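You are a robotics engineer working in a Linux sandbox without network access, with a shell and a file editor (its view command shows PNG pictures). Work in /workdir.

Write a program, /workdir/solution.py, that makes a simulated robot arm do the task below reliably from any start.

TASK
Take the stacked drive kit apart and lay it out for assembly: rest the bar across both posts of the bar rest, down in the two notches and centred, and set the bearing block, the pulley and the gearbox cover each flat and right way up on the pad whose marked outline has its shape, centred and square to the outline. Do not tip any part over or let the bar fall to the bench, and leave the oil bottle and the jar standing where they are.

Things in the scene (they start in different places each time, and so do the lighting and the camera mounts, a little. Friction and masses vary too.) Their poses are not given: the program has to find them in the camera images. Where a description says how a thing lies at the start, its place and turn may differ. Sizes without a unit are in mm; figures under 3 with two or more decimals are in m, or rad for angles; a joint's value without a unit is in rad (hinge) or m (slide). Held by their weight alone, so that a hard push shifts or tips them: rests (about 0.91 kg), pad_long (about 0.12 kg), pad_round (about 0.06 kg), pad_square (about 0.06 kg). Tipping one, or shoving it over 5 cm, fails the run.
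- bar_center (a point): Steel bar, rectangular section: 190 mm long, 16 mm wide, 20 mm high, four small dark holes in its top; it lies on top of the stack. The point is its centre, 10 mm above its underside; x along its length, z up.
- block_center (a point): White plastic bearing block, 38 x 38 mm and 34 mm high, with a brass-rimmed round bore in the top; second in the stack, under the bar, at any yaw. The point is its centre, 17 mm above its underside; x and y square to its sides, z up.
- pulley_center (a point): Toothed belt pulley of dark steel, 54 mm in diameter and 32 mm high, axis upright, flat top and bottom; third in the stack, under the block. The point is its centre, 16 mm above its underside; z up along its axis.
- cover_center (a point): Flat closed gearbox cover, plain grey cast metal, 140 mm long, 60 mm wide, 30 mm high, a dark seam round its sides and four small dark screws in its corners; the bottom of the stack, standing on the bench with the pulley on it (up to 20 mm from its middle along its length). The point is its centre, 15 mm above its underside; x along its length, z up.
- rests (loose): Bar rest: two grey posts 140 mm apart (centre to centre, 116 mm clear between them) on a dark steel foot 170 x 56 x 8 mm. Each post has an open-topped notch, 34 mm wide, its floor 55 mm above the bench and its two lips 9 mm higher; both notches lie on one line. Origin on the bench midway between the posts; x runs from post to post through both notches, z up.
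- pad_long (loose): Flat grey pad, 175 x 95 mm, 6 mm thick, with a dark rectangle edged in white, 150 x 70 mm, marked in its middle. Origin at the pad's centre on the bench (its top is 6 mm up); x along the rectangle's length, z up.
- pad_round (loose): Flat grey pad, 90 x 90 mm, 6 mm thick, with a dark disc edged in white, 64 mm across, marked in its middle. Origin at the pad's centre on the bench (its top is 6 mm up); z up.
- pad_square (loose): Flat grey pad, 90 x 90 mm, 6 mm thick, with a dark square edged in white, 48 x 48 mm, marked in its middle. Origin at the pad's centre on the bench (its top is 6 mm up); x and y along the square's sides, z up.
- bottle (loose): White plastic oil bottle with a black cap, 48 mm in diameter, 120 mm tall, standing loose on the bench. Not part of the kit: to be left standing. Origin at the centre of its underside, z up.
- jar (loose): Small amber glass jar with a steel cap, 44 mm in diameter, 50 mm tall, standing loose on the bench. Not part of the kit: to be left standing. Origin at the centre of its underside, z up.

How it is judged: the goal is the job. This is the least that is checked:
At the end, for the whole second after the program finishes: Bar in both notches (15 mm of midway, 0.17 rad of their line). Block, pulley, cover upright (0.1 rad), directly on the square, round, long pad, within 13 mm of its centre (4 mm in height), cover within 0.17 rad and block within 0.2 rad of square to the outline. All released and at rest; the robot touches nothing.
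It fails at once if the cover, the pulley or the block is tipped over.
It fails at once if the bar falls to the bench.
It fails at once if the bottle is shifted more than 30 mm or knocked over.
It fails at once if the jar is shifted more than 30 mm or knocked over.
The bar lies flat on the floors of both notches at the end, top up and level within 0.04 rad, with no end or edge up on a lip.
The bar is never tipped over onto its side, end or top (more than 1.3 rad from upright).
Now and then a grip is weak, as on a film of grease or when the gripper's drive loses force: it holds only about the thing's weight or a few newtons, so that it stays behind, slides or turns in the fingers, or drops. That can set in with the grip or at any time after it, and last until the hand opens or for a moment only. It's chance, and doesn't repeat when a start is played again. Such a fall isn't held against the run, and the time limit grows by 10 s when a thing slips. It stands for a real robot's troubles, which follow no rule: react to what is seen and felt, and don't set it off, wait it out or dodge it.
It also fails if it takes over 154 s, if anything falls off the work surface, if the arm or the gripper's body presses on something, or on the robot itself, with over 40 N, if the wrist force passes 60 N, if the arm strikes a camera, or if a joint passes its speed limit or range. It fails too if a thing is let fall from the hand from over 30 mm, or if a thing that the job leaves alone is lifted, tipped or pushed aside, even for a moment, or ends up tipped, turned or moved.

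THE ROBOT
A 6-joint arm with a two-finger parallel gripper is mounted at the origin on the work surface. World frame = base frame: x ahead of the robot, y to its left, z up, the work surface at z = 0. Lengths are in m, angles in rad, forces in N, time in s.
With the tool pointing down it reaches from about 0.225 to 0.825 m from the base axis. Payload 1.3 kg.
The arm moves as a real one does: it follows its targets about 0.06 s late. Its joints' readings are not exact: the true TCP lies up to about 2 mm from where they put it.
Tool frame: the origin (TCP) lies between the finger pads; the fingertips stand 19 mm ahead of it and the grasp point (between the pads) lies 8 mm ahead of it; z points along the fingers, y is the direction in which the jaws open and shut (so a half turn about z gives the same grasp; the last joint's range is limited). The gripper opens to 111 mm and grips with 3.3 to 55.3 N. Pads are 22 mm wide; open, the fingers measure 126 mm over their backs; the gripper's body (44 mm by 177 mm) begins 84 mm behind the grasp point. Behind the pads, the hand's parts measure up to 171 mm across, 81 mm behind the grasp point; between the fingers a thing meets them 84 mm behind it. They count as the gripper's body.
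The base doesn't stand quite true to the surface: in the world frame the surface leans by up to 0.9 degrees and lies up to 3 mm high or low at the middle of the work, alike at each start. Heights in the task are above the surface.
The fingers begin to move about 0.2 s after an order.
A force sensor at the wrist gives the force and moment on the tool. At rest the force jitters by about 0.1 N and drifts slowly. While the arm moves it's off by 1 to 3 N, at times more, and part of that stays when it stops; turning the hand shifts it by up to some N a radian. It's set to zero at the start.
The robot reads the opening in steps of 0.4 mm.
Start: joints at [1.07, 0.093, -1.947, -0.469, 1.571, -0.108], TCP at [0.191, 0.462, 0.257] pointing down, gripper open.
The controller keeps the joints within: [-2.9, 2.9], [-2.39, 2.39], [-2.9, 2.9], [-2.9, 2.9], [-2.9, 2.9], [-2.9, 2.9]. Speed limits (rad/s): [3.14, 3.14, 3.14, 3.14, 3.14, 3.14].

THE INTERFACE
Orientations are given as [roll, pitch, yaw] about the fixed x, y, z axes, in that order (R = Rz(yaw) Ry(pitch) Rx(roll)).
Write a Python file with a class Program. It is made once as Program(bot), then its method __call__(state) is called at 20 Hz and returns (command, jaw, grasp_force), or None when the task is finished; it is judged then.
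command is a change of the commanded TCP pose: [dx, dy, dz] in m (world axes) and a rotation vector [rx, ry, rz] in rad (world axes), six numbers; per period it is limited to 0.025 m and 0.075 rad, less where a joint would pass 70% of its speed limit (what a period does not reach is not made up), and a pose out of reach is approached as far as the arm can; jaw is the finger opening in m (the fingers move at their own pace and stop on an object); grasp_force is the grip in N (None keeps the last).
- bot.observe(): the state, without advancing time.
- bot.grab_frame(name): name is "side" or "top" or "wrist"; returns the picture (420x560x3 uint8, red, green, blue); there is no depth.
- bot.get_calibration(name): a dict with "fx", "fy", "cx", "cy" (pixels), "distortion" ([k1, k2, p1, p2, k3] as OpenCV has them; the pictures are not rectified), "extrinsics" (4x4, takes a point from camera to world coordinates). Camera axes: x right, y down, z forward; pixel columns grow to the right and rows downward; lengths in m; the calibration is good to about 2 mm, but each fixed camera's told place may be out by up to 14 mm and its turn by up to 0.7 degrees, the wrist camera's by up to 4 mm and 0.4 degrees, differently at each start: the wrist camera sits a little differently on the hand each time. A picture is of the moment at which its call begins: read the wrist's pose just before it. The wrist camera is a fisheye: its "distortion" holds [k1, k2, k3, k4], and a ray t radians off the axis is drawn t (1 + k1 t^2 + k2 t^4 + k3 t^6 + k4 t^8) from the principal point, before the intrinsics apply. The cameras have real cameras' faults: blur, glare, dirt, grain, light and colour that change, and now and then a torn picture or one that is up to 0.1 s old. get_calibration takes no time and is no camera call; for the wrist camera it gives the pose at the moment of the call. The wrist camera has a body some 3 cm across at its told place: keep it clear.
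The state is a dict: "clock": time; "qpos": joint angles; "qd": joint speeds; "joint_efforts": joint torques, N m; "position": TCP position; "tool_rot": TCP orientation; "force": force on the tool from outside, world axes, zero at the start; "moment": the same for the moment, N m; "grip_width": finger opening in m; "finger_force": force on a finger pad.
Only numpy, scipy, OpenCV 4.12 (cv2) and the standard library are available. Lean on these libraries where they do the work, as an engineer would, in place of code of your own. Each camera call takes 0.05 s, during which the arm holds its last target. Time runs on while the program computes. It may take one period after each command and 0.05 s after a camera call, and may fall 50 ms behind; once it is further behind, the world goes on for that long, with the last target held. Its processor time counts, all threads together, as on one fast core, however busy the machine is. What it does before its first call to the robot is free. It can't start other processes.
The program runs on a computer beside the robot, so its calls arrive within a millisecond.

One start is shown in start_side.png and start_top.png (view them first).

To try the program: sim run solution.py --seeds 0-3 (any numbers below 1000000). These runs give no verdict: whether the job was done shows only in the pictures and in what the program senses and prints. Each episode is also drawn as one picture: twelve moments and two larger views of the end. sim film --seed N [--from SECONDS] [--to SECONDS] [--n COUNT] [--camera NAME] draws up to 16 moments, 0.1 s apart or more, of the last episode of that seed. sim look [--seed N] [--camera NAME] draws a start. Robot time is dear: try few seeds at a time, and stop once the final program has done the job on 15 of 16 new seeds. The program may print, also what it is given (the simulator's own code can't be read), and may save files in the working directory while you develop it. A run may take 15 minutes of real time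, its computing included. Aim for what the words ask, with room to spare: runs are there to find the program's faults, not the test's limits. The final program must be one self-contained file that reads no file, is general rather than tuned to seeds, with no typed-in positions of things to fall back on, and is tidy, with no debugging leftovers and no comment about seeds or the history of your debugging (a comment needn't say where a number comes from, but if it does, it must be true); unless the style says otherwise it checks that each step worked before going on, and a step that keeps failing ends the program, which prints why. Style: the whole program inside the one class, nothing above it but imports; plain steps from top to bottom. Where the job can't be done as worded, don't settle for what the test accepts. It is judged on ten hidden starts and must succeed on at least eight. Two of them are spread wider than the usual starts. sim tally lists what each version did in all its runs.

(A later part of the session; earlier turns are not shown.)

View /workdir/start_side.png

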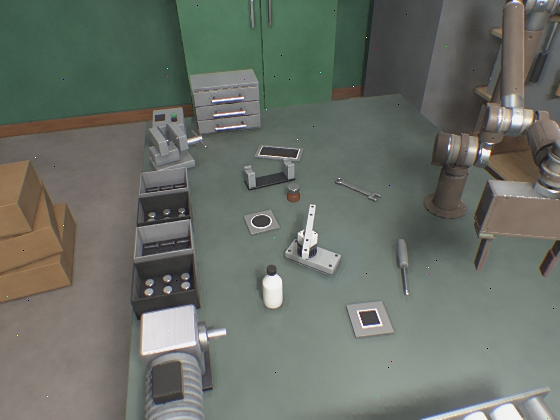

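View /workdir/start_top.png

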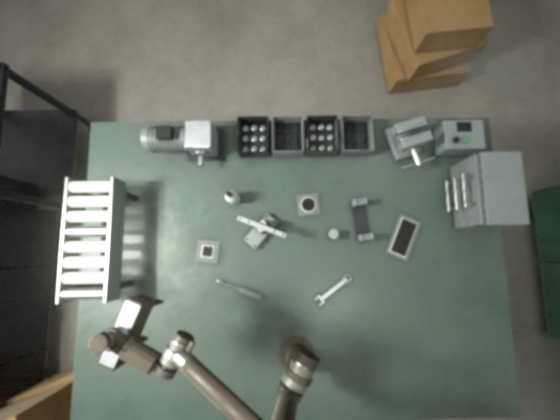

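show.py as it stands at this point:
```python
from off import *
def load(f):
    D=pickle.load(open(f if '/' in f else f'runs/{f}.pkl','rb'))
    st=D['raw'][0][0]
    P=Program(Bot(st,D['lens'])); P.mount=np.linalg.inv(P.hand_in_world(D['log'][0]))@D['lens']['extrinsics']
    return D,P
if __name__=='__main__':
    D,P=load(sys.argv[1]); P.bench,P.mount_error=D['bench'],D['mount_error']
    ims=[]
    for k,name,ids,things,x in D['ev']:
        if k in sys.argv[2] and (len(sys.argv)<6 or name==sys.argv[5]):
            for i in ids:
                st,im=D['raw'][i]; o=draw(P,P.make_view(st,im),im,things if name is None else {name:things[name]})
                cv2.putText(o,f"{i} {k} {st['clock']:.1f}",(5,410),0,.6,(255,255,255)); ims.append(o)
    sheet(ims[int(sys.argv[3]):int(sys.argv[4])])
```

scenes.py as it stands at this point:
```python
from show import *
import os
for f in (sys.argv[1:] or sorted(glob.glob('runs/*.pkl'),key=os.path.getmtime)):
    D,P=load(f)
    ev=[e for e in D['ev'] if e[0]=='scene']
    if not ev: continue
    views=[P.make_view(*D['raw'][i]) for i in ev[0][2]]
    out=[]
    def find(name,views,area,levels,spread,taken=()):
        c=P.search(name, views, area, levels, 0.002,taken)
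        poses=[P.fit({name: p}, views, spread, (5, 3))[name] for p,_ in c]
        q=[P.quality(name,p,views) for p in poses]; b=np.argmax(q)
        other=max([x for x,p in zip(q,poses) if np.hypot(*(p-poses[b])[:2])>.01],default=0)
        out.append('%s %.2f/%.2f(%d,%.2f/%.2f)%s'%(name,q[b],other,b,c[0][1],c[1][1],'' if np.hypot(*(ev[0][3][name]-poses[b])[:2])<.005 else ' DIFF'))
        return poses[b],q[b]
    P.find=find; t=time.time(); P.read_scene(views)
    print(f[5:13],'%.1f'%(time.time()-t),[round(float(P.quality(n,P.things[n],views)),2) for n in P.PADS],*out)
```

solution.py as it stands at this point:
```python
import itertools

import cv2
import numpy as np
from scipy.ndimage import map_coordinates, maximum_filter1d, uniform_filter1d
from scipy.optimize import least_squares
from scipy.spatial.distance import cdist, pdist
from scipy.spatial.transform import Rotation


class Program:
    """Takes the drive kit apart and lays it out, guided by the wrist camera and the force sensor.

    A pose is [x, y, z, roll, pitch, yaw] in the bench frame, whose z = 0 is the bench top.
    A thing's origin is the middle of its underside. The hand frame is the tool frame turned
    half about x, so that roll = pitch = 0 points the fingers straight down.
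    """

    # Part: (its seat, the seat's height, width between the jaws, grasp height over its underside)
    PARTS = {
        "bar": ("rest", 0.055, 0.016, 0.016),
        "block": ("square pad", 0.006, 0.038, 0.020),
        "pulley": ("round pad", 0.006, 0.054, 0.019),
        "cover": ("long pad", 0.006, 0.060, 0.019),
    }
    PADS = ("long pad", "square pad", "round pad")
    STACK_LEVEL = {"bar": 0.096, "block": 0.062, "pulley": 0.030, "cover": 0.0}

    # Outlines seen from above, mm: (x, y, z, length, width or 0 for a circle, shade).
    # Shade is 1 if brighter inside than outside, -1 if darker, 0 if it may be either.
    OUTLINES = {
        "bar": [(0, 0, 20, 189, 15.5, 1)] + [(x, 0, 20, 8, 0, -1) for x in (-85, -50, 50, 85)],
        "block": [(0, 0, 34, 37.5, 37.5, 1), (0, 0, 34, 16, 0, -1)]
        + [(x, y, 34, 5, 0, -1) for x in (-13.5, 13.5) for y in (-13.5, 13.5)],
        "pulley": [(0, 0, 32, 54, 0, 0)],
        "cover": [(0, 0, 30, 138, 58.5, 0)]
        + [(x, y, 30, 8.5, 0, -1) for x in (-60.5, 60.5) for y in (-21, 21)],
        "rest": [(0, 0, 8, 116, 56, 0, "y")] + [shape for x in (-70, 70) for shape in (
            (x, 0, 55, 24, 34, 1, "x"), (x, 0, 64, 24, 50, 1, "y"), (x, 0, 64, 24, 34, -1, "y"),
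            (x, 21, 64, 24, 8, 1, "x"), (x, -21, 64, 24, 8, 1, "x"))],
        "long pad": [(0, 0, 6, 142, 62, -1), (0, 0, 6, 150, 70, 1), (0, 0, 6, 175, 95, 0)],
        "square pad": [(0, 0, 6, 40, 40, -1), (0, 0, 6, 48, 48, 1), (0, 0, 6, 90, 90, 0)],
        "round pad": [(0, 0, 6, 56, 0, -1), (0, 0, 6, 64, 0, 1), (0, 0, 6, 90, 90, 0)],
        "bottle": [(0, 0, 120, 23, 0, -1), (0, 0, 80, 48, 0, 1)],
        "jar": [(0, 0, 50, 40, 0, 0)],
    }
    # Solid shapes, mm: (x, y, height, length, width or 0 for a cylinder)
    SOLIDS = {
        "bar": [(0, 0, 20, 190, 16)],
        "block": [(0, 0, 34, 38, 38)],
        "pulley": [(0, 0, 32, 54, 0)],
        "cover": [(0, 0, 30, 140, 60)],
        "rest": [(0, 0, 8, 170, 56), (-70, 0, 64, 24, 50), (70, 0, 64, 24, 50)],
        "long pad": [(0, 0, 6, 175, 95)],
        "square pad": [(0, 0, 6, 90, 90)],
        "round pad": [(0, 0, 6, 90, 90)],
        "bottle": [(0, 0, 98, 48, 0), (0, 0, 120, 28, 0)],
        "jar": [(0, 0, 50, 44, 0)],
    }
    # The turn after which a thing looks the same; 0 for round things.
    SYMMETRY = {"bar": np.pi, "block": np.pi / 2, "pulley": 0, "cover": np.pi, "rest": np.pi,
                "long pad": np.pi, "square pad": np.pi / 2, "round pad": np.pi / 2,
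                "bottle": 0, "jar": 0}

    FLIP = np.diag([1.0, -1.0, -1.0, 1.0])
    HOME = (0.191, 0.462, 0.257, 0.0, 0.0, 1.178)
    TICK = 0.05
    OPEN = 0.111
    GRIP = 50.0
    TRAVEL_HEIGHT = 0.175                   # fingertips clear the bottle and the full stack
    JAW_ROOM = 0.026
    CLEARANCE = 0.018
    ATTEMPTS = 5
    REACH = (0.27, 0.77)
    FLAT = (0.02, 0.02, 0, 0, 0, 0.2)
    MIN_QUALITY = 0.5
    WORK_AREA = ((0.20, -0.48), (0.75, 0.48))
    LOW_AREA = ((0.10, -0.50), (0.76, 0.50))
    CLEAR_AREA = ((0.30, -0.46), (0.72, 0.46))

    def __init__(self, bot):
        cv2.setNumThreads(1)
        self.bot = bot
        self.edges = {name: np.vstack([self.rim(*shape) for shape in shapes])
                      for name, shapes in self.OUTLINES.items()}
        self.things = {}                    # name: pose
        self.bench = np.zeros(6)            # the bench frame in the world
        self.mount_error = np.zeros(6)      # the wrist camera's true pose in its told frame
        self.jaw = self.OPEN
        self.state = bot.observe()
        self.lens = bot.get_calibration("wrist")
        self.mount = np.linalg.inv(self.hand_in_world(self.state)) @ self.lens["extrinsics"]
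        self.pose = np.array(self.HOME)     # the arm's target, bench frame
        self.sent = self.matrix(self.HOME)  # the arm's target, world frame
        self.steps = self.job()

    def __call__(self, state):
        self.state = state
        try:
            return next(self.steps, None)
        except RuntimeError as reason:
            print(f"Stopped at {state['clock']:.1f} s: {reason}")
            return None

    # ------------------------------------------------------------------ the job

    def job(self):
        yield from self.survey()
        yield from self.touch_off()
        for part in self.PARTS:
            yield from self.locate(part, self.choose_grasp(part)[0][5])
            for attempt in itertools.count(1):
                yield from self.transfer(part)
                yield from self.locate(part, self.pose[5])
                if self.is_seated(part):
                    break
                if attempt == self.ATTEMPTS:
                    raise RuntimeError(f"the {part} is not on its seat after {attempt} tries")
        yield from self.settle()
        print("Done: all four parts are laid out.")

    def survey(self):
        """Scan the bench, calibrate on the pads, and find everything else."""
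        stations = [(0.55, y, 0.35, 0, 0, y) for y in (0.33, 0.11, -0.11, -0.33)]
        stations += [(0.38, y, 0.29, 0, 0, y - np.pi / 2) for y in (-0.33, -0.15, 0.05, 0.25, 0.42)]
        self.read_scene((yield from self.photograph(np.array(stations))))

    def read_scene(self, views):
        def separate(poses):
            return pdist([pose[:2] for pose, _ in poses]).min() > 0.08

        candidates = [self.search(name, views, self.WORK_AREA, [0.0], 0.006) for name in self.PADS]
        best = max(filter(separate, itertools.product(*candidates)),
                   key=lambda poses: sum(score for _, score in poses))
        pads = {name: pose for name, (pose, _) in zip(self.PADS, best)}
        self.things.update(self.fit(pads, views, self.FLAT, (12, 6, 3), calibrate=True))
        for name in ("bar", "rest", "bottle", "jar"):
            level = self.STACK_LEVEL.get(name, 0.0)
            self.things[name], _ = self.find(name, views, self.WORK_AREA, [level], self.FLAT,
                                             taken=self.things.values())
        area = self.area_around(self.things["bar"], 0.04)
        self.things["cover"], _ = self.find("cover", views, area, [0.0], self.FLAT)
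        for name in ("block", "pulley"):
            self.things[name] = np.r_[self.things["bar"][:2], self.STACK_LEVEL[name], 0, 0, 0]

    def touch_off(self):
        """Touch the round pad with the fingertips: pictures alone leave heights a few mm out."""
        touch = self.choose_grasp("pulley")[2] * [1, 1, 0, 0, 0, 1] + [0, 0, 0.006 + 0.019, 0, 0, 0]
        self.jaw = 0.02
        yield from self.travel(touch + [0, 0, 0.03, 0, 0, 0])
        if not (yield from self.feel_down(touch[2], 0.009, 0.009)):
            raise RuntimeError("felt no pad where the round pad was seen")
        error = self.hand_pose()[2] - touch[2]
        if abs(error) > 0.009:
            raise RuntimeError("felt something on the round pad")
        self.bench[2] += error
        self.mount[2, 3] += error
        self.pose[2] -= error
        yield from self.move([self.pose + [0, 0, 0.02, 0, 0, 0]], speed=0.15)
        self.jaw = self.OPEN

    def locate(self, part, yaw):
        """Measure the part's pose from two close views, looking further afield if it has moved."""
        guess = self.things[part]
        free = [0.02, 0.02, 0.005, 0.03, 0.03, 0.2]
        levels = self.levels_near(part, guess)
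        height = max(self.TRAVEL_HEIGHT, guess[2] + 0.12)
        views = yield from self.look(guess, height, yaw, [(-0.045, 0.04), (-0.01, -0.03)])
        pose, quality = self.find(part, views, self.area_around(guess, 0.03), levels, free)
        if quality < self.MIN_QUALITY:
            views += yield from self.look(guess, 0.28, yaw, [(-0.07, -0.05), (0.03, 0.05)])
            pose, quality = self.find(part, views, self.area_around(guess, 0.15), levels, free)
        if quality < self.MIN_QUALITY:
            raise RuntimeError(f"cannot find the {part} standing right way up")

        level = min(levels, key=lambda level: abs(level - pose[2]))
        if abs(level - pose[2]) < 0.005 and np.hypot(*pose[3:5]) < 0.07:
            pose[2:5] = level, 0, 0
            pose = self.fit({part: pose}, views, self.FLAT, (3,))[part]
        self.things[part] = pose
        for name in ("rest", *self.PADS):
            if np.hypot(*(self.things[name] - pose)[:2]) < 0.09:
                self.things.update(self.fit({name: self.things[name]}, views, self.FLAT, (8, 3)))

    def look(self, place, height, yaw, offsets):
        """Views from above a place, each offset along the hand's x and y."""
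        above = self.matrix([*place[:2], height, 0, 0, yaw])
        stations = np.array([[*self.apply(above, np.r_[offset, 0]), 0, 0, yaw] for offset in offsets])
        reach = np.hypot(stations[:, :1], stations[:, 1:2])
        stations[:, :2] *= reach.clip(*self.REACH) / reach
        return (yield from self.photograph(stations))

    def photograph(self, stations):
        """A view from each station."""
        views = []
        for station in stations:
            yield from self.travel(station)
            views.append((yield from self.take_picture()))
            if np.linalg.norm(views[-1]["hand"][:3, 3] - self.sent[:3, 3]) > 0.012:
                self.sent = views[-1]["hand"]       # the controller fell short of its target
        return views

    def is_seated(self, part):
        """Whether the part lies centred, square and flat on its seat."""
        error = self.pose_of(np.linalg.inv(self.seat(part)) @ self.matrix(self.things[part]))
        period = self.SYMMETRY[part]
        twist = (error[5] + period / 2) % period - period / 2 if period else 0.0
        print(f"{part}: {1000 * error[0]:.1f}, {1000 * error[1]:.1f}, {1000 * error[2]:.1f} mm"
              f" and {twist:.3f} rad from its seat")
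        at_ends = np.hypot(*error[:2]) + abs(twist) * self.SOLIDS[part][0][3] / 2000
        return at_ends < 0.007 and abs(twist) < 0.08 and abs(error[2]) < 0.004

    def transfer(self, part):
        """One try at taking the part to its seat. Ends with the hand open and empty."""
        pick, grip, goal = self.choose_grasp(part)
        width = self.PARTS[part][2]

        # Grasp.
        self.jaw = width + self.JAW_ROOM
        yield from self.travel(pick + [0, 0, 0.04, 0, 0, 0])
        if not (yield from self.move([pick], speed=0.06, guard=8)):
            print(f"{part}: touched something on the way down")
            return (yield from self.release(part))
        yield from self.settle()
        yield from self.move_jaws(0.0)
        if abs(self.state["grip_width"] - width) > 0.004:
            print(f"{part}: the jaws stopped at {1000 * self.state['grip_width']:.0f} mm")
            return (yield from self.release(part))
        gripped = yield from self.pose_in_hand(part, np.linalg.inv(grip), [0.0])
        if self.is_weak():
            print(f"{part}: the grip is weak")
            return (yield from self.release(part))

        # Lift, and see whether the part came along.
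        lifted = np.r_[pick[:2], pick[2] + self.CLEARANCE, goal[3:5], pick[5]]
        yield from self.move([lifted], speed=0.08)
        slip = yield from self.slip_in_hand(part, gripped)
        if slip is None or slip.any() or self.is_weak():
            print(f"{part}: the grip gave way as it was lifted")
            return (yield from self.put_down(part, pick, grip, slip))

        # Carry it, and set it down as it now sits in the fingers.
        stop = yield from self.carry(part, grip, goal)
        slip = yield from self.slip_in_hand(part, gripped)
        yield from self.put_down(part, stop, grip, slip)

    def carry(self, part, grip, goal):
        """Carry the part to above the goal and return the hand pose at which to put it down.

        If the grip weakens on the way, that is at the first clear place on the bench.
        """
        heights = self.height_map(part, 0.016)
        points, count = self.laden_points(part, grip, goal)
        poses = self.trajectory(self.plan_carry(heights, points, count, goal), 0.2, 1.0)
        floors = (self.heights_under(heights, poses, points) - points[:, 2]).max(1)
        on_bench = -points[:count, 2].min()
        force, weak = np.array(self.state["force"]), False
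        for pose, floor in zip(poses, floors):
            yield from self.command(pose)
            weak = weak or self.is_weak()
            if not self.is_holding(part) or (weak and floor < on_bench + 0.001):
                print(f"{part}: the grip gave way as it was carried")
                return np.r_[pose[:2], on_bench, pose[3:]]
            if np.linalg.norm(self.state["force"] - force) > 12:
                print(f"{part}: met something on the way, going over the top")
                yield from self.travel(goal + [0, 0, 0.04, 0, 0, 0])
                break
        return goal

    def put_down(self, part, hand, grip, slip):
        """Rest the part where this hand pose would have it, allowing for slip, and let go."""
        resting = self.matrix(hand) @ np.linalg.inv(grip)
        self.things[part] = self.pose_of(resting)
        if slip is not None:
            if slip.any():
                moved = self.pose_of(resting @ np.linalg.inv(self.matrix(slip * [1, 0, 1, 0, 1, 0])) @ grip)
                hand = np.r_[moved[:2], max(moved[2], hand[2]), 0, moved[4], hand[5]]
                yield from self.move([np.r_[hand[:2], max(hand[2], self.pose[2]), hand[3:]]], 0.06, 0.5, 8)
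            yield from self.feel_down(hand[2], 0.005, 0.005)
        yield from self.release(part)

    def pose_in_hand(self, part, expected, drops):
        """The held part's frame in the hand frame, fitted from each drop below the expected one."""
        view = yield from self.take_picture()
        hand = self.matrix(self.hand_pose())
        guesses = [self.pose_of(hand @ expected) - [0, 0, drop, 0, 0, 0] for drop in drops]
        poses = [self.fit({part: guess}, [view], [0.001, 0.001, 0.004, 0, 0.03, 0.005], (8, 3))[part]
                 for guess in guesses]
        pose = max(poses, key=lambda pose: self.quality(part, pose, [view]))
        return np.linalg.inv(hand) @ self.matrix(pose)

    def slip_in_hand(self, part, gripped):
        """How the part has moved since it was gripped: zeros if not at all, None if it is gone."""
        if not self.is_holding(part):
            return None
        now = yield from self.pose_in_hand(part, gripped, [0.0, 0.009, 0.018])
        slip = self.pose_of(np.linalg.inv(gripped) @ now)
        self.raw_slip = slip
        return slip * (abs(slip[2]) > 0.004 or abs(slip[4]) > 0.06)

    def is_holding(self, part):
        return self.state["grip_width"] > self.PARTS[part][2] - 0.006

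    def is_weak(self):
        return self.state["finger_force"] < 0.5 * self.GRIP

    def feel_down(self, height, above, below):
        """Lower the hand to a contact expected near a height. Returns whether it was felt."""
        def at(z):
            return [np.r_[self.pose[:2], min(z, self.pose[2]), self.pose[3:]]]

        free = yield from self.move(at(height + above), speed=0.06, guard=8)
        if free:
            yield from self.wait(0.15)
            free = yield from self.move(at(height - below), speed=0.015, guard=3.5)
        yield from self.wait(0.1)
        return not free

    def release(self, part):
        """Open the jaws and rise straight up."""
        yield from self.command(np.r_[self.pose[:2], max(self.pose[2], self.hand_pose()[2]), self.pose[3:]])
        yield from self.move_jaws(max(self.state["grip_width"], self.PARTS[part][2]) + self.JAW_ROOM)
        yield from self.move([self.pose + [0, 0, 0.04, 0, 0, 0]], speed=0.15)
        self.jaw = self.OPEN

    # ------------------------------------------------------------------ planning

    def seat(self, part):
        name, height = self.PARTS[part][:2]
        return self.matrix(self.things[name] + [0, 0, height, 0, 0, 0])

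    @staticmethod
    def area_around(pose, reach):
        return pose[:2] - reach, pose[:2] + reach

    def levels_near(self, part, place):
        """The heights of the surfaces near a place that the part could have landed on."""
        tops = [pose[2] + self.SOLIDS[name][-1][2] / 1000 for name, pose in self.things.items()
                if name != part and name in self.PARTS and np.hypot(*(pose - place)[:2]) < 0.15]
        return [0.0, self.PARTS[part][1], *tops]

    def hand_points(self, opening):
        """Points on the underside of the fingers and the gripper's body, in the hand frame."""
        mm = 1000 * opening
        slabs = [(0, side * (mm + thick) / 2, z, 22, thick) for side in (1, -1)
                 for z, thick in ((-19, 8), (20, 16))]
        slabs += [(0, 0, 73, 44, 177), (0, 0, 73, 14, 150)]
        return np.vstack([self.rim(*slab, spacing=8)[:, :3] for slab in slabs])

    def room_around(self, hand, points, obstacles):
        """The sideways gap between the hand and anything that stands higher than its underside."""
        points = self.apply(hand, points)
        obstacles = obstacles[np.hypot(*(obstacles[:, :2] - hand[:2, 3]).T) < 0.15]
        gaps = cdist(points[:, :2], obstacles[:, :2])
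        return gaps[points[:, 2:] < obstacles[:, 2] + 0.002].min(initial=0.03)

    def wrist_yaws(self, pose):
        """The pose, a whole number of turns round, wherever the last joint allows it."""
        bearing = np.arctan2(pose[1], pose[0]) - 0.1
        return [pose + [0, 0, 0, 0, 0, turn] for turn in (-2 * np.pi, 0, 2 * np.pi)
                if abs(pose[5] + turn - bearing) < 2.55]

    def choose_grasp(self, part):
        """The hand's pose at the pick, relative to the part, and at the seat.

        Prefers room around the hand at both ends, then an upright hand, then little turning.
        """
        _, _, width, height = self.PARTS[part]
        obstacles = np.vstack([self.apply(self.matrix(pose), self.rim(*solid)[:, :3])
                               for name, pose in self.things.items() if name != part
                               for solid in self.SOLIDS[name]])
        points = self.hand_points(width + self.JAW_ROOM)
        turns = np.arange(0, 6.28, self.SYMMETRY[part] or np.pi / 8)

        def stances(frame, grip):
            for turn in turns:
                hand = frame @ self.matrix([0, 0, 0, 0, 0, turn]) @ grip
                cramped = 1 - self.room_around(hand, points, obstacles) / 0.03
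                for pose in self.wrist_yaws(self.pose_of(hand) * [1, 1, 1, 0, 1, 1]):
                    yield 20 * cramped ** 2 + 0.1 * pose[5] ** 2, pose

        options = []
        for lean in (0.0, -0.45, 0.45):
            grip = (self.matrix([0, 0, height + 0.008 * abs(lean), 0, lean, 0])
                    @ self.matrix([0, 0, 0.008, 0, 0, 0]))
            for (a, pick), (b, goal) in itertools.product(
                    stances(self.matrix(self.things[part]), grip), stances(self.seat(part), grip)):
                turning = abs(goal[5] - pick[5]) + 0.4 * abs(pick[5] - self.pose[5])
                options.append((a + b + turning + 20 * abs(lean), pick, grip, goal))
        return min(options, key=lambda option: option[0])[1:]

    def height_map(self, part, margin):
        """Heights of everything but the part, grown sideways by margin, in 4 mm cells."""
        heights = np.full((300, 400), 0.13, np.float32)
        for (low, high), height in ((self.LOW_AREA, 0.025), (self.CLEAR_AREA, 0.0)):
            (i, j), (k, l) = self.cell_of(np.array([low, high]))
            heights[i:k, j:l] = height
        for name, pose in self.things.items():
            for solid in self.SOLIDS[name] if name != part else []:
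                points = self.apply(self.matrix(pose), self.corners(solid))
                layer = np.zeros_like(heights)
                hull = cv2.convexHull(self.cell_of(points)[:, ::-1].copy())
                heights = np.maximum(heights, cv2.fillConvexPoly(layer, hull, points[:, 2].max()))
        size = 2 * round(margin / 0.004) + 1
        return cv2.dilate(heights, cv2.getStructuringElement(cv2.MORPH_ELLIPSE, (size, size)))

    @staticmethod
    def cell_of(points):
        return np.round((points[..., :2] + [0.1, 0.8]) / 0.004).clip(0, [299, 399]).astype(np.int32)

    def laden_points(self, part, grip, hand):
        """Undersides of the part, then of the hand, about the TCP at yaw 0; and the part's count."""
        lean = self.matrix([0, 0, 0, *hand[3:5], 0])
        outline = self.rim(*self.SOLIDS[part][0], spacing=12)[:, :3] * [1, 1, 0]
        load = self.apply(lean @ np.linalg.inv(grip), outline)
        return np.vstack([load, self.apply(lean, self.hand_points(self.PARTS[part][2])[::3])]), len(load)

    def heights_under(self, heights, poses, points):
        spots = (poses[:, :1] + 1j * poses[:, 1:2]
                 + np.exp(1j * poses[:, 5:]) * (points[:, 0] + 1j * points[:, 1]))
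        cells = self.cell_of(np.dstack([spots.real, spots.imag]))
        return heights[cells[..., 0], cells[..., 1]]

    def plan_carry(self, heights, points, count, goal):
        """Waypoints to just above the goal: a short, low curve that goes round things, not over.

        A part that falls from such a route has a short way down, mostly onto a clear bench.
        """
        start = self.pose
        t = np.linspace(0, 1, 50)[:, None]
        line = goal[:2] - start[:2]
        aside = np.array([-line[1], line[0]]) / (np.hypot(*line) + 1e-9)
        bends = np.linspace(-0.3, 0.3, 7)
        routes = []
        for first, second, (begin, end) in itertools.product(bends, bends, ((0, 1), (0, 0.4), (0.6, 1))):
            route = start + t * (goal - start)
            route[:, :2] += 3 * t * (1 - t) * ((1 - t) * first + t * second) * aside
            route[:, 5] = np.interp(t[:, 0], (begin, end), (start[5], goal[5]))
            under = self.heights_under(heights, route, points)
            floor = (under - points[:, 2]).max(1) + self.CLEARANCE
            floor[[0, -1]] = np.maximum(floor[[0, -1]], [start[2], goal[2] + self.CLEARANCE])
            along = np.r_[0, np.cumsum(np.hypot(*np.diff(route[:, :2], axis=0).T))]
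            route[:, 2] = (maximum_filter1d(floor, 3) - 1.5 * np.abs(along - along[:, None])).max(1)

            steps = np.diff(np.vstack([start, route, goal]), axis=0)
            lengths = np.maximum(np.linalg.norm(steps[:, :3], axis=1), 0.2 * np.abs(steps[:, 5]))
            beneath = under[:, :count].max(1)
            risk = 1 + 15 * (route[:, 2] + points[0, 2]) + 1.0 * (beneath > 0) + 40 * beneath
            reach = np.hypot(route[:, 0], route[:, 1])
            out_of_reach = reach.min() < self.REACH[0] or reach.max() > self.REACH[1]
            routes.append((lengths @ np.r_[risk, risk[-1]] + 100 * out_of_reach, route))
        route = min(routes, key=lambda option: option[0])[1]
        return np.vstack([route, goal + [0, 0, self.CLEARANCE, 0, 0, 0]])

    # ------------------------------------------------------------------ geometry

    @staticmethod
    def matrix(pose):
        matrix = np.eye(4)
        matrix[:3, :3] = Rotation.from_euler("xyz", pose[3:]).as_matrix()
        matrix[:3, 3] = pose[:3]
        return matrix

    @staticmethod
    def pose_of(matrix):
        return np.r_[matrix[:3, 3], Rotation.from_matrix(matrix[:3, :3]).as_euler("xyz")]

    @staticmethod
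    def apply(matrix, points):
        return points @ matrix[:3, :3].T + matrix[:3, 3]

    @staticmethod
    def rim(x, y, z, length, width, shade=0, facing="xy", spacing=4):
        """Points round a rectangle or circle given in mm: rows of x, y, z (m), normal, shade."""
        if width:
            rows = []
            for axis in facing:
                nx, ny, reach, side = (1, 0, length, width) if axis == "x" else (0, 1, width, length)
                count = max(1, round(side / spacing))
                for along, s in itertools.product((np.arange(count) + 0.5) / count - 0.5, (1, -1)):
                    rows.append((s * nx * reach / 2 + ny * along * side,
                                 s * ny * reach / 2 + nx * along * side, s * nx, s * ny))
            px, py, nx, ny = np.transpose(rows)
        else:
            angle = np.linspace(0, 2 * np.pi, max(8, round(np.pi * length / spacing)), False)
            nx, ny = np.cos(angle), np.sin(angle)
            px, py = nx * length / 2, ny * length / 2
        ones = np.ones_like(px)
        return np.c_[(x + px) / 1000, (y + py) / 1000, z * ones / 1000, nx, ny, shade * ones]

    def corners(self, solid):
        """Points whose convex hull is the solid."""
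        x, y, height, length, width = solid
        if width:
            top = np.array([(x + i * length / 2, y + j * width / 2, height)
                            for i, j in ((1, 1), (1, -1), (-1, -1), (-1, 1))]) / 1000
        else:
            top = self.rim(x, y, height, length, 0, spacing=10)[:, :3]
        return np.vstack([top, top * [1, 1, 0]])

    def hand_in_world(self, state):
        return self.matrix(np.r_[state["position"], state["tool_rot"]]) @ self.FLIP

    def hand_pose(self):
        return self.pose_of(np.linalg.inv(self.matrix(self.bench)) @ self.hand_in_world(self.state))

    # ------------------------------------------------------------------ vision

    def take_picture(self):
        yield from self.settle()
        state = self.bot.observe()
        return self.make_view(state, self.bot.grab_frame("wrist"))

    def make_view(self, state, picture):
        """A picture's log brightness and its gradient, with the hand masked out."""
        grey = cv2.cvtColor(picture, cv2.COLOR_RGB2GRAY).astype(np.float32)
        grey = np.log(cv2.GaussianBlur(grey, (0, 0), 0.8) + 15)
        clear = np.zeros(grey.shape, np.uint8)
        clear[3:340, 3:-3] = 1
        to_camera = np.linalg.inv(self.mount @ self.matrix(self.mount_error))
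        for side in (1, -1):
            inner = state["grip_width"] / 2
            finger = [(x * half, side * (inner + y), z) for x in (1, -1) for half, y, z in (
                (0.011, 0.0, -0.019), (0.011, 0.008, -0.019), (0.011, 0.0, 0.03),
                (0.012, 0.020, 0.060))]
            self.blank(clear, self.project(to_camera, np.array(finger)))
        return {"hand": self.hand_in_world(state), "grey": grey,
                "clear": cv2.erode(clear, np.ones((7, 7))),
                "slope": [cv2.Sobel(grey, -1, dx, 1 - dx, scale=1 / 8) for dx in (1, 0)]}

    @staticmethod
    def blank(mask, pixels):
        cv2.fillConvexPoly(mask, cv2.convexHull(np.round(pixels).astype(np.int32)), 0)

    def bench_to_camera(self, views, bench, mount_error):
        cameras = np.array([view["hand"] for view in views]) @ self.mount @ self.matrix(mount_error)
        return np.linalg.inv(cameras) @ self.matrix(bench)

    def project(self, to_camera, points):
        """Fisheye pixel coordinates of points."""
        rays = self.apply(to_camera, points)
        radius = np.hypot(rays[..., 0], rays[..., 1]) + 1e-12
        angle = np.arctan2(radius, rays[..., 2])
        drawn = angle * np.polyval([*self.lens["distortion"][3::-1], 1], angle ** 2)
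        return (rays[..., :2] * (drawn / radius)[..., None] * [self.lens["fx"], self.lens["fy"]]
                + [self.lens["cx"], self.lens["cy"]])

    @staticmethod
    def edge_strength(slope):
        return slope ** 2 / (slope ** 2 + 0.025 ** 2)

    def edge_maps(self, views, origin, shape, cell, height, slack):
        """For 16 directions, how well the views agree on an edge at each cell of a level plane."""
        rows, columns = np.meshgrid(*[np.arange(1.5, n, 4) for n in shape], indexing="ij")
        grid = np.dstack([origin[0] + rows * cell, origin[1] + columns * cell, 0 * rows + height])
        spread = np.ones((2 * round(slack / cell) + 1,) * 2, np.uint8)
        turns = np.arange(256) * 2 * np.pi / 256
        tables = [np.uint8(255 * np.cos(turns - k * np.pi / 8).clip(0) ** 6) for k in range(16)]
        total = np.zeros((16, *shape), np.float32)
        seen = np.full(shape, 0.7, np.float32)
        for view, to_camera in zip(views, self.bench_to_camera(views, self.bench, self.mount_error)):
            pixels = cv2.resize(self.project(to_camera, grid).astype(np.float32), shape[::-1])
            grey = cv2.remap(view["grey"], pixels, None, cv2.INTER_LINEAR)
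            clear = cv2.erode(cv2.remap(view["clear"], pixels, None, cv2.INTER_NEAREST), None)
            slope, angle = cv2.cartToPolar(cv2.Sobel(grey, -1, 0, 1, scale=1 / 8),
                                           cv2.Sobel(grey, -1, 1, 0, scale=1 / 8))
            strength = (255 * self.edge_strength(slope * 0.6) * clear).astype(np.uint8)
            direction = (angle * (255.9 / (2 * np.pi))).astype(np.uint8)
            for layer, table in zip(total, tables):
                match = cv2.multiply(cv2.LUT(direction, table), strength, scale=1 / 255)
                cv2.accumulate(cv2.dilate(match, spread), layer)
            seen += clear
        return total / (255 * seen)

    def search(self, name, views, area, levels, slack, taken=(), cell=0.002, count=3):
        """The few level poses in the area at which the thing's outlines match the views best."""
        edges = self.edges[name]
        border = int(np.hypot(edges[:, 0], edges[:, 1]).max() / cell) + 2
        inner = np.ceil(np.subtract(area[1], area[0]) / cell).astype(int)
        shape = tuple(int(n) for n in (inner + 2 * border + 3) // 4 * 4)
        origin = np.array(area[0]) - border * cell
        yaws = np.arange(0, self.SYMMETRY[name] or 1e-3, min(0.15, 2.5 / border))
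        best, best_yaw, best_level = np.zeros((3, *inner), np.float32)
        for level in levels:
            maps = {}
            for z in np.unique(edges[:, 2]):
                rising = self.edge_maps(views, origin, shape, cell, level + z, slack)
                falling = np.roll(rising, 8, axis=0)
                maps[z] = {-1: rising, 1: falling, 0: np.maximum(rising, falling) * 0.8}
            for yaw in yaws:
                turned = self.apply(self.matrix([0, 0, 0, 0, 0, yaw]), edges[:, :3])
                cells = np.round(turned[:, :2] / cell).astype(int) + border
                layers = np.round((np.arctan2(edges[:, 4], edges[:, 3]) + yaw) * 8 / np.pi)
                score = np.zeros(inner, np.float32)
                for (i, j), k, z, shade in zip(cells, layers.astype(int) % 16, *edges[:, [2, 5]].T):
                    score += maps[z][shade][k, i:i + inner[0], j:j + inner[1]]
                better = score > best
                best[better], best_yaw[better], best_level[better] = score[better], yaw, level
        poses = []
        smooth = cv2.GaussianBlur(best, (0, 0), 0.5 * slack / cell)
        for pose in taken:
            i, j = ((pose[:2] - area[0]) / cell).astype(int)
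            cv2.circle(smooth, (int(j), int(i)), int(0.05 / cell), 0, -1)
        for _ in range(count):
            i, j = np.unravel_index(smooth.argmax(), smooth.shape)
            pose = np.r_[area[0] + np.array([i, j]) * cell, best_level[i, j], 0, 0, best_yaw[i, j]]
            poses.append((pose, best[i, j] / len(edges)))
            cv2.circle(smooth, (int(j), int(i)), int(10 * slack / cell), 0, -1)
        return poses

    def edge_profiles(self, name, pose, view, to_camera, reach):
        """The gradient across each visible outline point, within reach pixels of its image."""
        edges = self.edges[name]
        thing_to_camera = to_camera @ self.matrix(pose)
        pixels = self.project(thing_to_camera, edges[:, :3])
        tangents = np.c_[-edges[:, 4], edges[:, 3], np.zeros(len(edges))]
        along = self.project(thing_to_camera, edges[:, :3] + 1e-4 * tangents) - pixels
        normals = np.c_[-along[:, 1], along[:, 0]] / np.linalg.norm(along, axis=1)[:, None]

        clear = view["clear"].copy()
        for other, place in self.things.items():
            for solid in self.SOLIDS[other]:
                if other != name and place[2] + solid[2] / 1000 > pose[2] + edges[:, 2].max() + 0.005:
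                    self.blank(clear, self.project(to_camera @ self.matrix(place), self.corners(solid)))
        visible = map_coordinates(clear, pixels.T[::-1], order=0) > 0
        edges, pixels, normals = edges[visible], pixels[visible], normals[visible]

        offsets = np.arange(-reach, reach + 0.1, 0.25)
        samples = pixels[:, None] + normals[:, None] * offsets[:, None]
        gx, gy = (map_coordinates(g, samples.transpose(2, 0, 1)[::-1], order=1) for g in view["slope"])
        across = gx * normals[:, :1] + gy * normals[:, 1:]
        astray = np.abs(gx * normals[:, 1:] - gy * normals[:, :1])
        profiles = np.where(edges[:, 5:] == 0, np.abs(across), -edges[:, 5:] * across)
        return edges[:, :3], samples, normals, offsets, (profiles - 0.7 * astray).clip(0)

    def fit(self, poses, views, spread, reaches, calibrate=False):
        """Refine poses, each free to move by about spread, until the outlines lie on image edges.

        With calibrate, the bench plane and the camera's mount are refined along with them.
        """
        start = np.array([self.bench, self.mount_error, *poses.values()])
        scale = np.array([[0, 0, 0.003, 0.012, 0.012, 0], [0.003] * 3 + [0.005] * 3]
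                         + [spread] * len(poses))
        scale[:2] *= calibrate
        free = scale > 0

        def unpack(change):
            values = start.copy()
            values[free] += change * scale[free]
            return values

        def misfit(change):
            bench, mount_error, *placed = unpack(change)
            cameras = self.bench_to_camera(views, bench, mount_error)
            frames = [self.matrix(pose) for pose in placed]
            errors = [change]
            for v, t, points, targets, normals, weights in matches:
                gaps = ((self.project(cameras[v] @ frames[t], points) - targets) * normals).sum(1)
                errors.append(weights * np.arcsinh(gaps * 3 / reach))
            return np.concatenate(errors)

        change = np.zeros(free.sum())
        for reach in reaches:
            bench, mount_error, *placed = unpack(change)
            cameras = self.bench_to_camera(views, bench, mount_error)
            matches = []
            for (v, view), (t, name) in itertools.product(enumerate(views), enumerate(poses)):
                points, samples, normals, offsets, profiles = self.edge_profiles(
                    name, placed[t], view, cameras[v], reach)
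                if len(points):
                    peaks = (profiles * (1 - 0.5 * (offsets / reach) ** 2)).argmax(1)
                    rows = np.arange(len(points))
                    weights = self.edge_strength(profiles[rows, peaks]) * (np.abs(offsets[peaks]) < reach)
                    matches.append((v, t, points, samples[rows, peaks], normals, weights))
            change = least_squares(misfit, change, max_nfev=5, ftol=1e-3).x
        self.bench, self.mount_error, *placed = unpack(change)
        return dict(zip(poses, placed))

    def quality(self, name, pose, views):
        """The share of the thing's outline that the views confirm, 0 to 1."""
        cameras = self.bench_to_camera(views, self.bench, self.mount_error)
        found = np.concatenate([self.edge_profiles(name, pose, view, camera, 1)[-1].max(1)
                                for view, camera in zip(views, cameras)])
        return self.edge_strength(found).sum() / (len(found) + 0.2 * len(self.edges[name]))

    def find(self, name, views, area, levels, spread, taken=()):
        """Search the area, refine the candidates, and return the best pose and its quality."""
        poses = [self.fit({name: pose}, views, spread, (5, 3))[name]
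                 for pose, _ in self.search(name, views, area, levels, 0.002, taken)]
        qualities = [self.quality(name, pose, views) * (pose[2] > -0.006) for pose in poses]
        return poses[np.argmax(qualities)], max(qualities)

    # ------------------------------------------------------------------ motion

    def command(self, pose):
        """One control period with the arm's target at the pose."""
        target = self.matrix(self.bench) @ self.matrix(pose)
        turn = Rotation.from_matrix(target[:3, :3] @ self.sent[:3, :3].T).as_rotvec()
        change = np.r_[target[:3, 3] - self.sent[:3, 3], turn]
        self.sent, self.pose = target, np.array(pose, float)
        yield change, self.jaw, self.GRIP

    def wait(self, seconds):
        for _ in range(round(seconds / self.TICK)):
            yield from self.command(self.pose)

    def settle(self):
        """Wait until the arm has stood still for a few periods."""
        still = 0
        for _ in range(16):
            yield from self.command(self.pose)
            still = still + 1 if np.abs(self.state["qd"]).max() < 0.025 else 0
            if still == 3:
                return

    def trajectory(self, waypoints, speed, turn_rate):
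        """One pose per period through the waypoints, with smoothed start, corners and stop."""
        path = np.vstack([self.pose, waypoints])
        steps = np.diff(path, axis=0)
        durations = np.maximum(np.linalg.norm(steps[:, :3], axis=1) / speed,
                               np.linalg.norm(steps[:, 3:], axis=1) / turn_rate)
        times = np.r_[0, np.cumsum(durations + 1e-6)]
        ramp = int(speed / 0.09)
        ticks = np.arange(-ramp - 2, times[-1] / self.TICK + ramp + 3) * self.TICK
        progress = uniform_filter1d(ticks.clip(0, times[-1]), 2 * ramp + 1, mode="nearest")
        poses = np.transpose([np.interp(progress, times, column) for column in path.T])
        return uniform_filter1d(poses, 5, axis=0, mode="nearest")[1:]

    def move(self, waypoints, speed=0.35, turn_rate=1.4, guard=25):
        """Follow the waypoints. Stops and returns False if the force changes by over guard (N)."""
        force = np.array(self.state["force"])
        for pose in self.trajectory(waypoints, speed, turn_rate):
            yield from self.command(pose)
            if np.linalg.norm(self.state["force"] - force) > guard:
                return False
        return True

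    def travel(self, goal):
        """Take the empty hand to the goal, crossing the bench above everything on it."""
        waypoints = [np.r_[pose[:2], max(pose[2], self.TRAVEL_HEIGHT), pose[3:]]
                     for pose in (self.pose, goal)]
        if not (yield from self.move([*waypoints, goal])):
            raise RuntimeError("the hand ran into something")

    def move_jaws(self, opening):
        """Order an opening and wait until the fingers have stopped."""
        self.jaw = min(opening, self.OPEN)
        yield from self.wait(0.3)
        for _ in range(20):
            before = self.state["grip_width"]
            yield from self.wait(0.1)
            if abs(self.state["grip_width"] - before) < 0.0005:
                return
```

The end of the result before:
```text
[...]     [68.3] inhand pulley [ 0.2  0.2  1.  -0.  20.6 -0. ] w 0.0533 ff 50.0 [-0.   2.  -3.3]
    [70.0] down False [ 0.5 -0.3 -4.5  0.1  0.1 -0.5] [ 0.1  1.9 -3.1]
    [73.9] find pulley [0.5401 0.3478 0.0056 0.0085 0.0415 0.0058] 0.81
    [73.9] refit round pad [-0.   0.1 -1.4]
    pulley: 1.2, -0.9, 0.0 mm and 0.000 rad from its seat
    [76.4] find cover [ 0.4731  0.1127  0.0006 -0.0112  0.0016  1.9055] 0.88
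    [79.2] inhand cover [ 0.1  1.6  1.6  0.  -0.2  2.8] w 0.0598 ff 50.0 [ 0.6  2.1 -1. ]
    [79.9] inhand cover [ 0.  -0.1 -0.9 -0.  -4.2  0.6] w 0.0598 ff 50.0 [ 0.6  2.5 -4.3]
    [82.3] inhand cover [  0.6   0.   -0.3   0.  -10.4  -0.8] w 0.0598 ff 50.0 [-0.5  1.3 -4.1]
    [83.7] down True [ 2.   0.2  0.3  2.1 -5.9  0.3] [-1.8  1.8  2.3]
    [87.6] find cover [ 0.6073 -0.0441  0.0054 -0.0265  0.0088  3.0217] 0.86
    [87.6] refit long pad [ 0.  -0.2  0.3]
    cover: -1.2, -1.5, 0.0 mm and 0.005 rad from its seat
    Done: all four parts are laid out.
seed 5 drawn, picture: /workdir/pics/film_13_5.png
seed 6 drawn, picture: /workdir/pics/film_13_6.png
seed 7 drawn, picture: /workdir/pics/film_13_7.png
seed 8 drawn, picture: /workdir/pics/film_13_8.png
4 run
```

```bash
cd /workdir; python3 -c "
from show import *
D,P=load('02b49a23'); P.bench,P.mount_error=D['bench'],D['mount_error']
views=[P.make_view(*D['raw'][i]) for i in range(9)]
X,Y=np.meshgrid(np.arange(.9,.05,-.001),np.arange(.75,-.75,-.001),indexing='ij')
out=np.zeros((*X.shape,3),'u1'); best=np.full(X.shape,9.)
for i,(v,C) in enumerate(zip(views,P.bench_to_camera(views,P.bench,P.mount_error))):
    u=P.project(C,np.dstack([X,Y,0*X])).astype('f4'); c=np.linalg.inv(C)[:2,3]
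    d=np.hypot(X-c[0],Y-c[1])+10*(cv2.remap(v['clear'],u,None,0)==0); m=d<best; best[m]=d[m]
    out[m]=cv2.remap(D['raw'][i][1][...,::-1].copy(),u,None,1)[m]
out=cv2.convertScaleAbs(out,alpha=1.5)
for x in range(1,9): out[900-100*x,::4]=(0,0,255); cv2.putText(out,str(x/10),(0,900-100*x),0,.5,(0,255,255))
for y in range(-7,8): out[::4,750-100*y]=(0,0,255); cv2.putText(out,str(y/10),(750-100*y,840),0,.5,(0,255,255))
cv2.imwrite('m.png',out)
import os
for f in sorted(glob.glob('runs/*.pkl'),key=os.path.getmtime):
  D=pickle.load(open(f,'rb'))
  if D['ev']: print(*['%s(%.2f,%.2f r%.2f)'%(k[:4],*v[:2],np.hypot(*v[:2])) for k,v in D['ev'][0][3].items() if k not in ('block','pulley','cover')])
"
```

View /workdir/m.png

```text
long(0.54,0.18 r0.57) squa(0.46,-0.26 r0.53) roun(0.69,-0.19 r0.72) bar(0.58,-0.06 r0.58) rest(0.32,0.36 r0.48) bott(0.49,0.05 r0.50) jar(0.51,-0.14 r0.53)
long(0.45,0.35 r0.57) squa(0.54,-0.20 r0.57) roun(0.60,0.21 r0.63) bar(0.41,0.12 r0.43) rest(0.66,0.02 r0.66) bott(0.35,-0.31 r0.47) jar(0.55,-0.09 r0.56)
long(0.65,0.04 r0.65) squa(0.58,-0.30 r0.66) roun(0.47,-0.05 r0.47) bar(0.42,-0.24 r0.48) rest(0.50,0.37 r0.62) bott(0.36,0.32 r0.48) jar(0.56,-0.12 r0.58)
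long(0.65,0.05 r0.65) squa(0.57,0.23 r0.62) roun(0.45,0.14 r0.47) bar(0.68,-0.17 r0.70) rest(0.32,-0.30 r0.44) bott(0.45,0.32 r0.55) jar(0.52,-0.10 r0.53)
long(0.52,0.28 r0.60) squa(0.52,-0.19 r0.56) roun(0.52,-0.19 r0.56) bar(0.60,0.14 r0.62) rest(0.44,0.10 r0.46) bott(0.43,-0.36 r0.56) jar(0.53,-0.08 r0.54)
long(0.52,0.28 r0.60) squa(0.52,-0.19 r0.56) roun(0.50,0.45 r0.67) bar(0.60,0.14 r0.62) rest(0.44,0.10 r0.45) bott(0.43,-0.37 r0.56) jar(0.53,-0.08 r0.54)
long(0.58,-0.01 r0.58) squa(0.60,0.15 r0.62) roun(0.63,-0.24 r0.68) bar(0.36,-0.39 r0.53) rest(0.46,0.26 r0.53) bott(0.61,0.25 r0.66) jar(0.46,-0.17 r0.49)
long(0.61,-0.05 r0.61) squa(0.35,0.28 r0.45) roun(0.54,0.35 r0.64) bar(0.47,0.11 r0.49) rest(0.62,-0.37 r0.72) bott(0.42,-0.36 r0.56) jar(0.45,-0.11 r0.46)
long(0.37,0.39 r0.54) squa(0.59,0.25 r0.64) roun(0.62,0.12 r0.63) bar(0.49,0.10 r0.50) rest(0.54,-0.38 r0.66) bott(0.37,-0.32 r0.49) jar(0.53,-0.14 r0.55)
```

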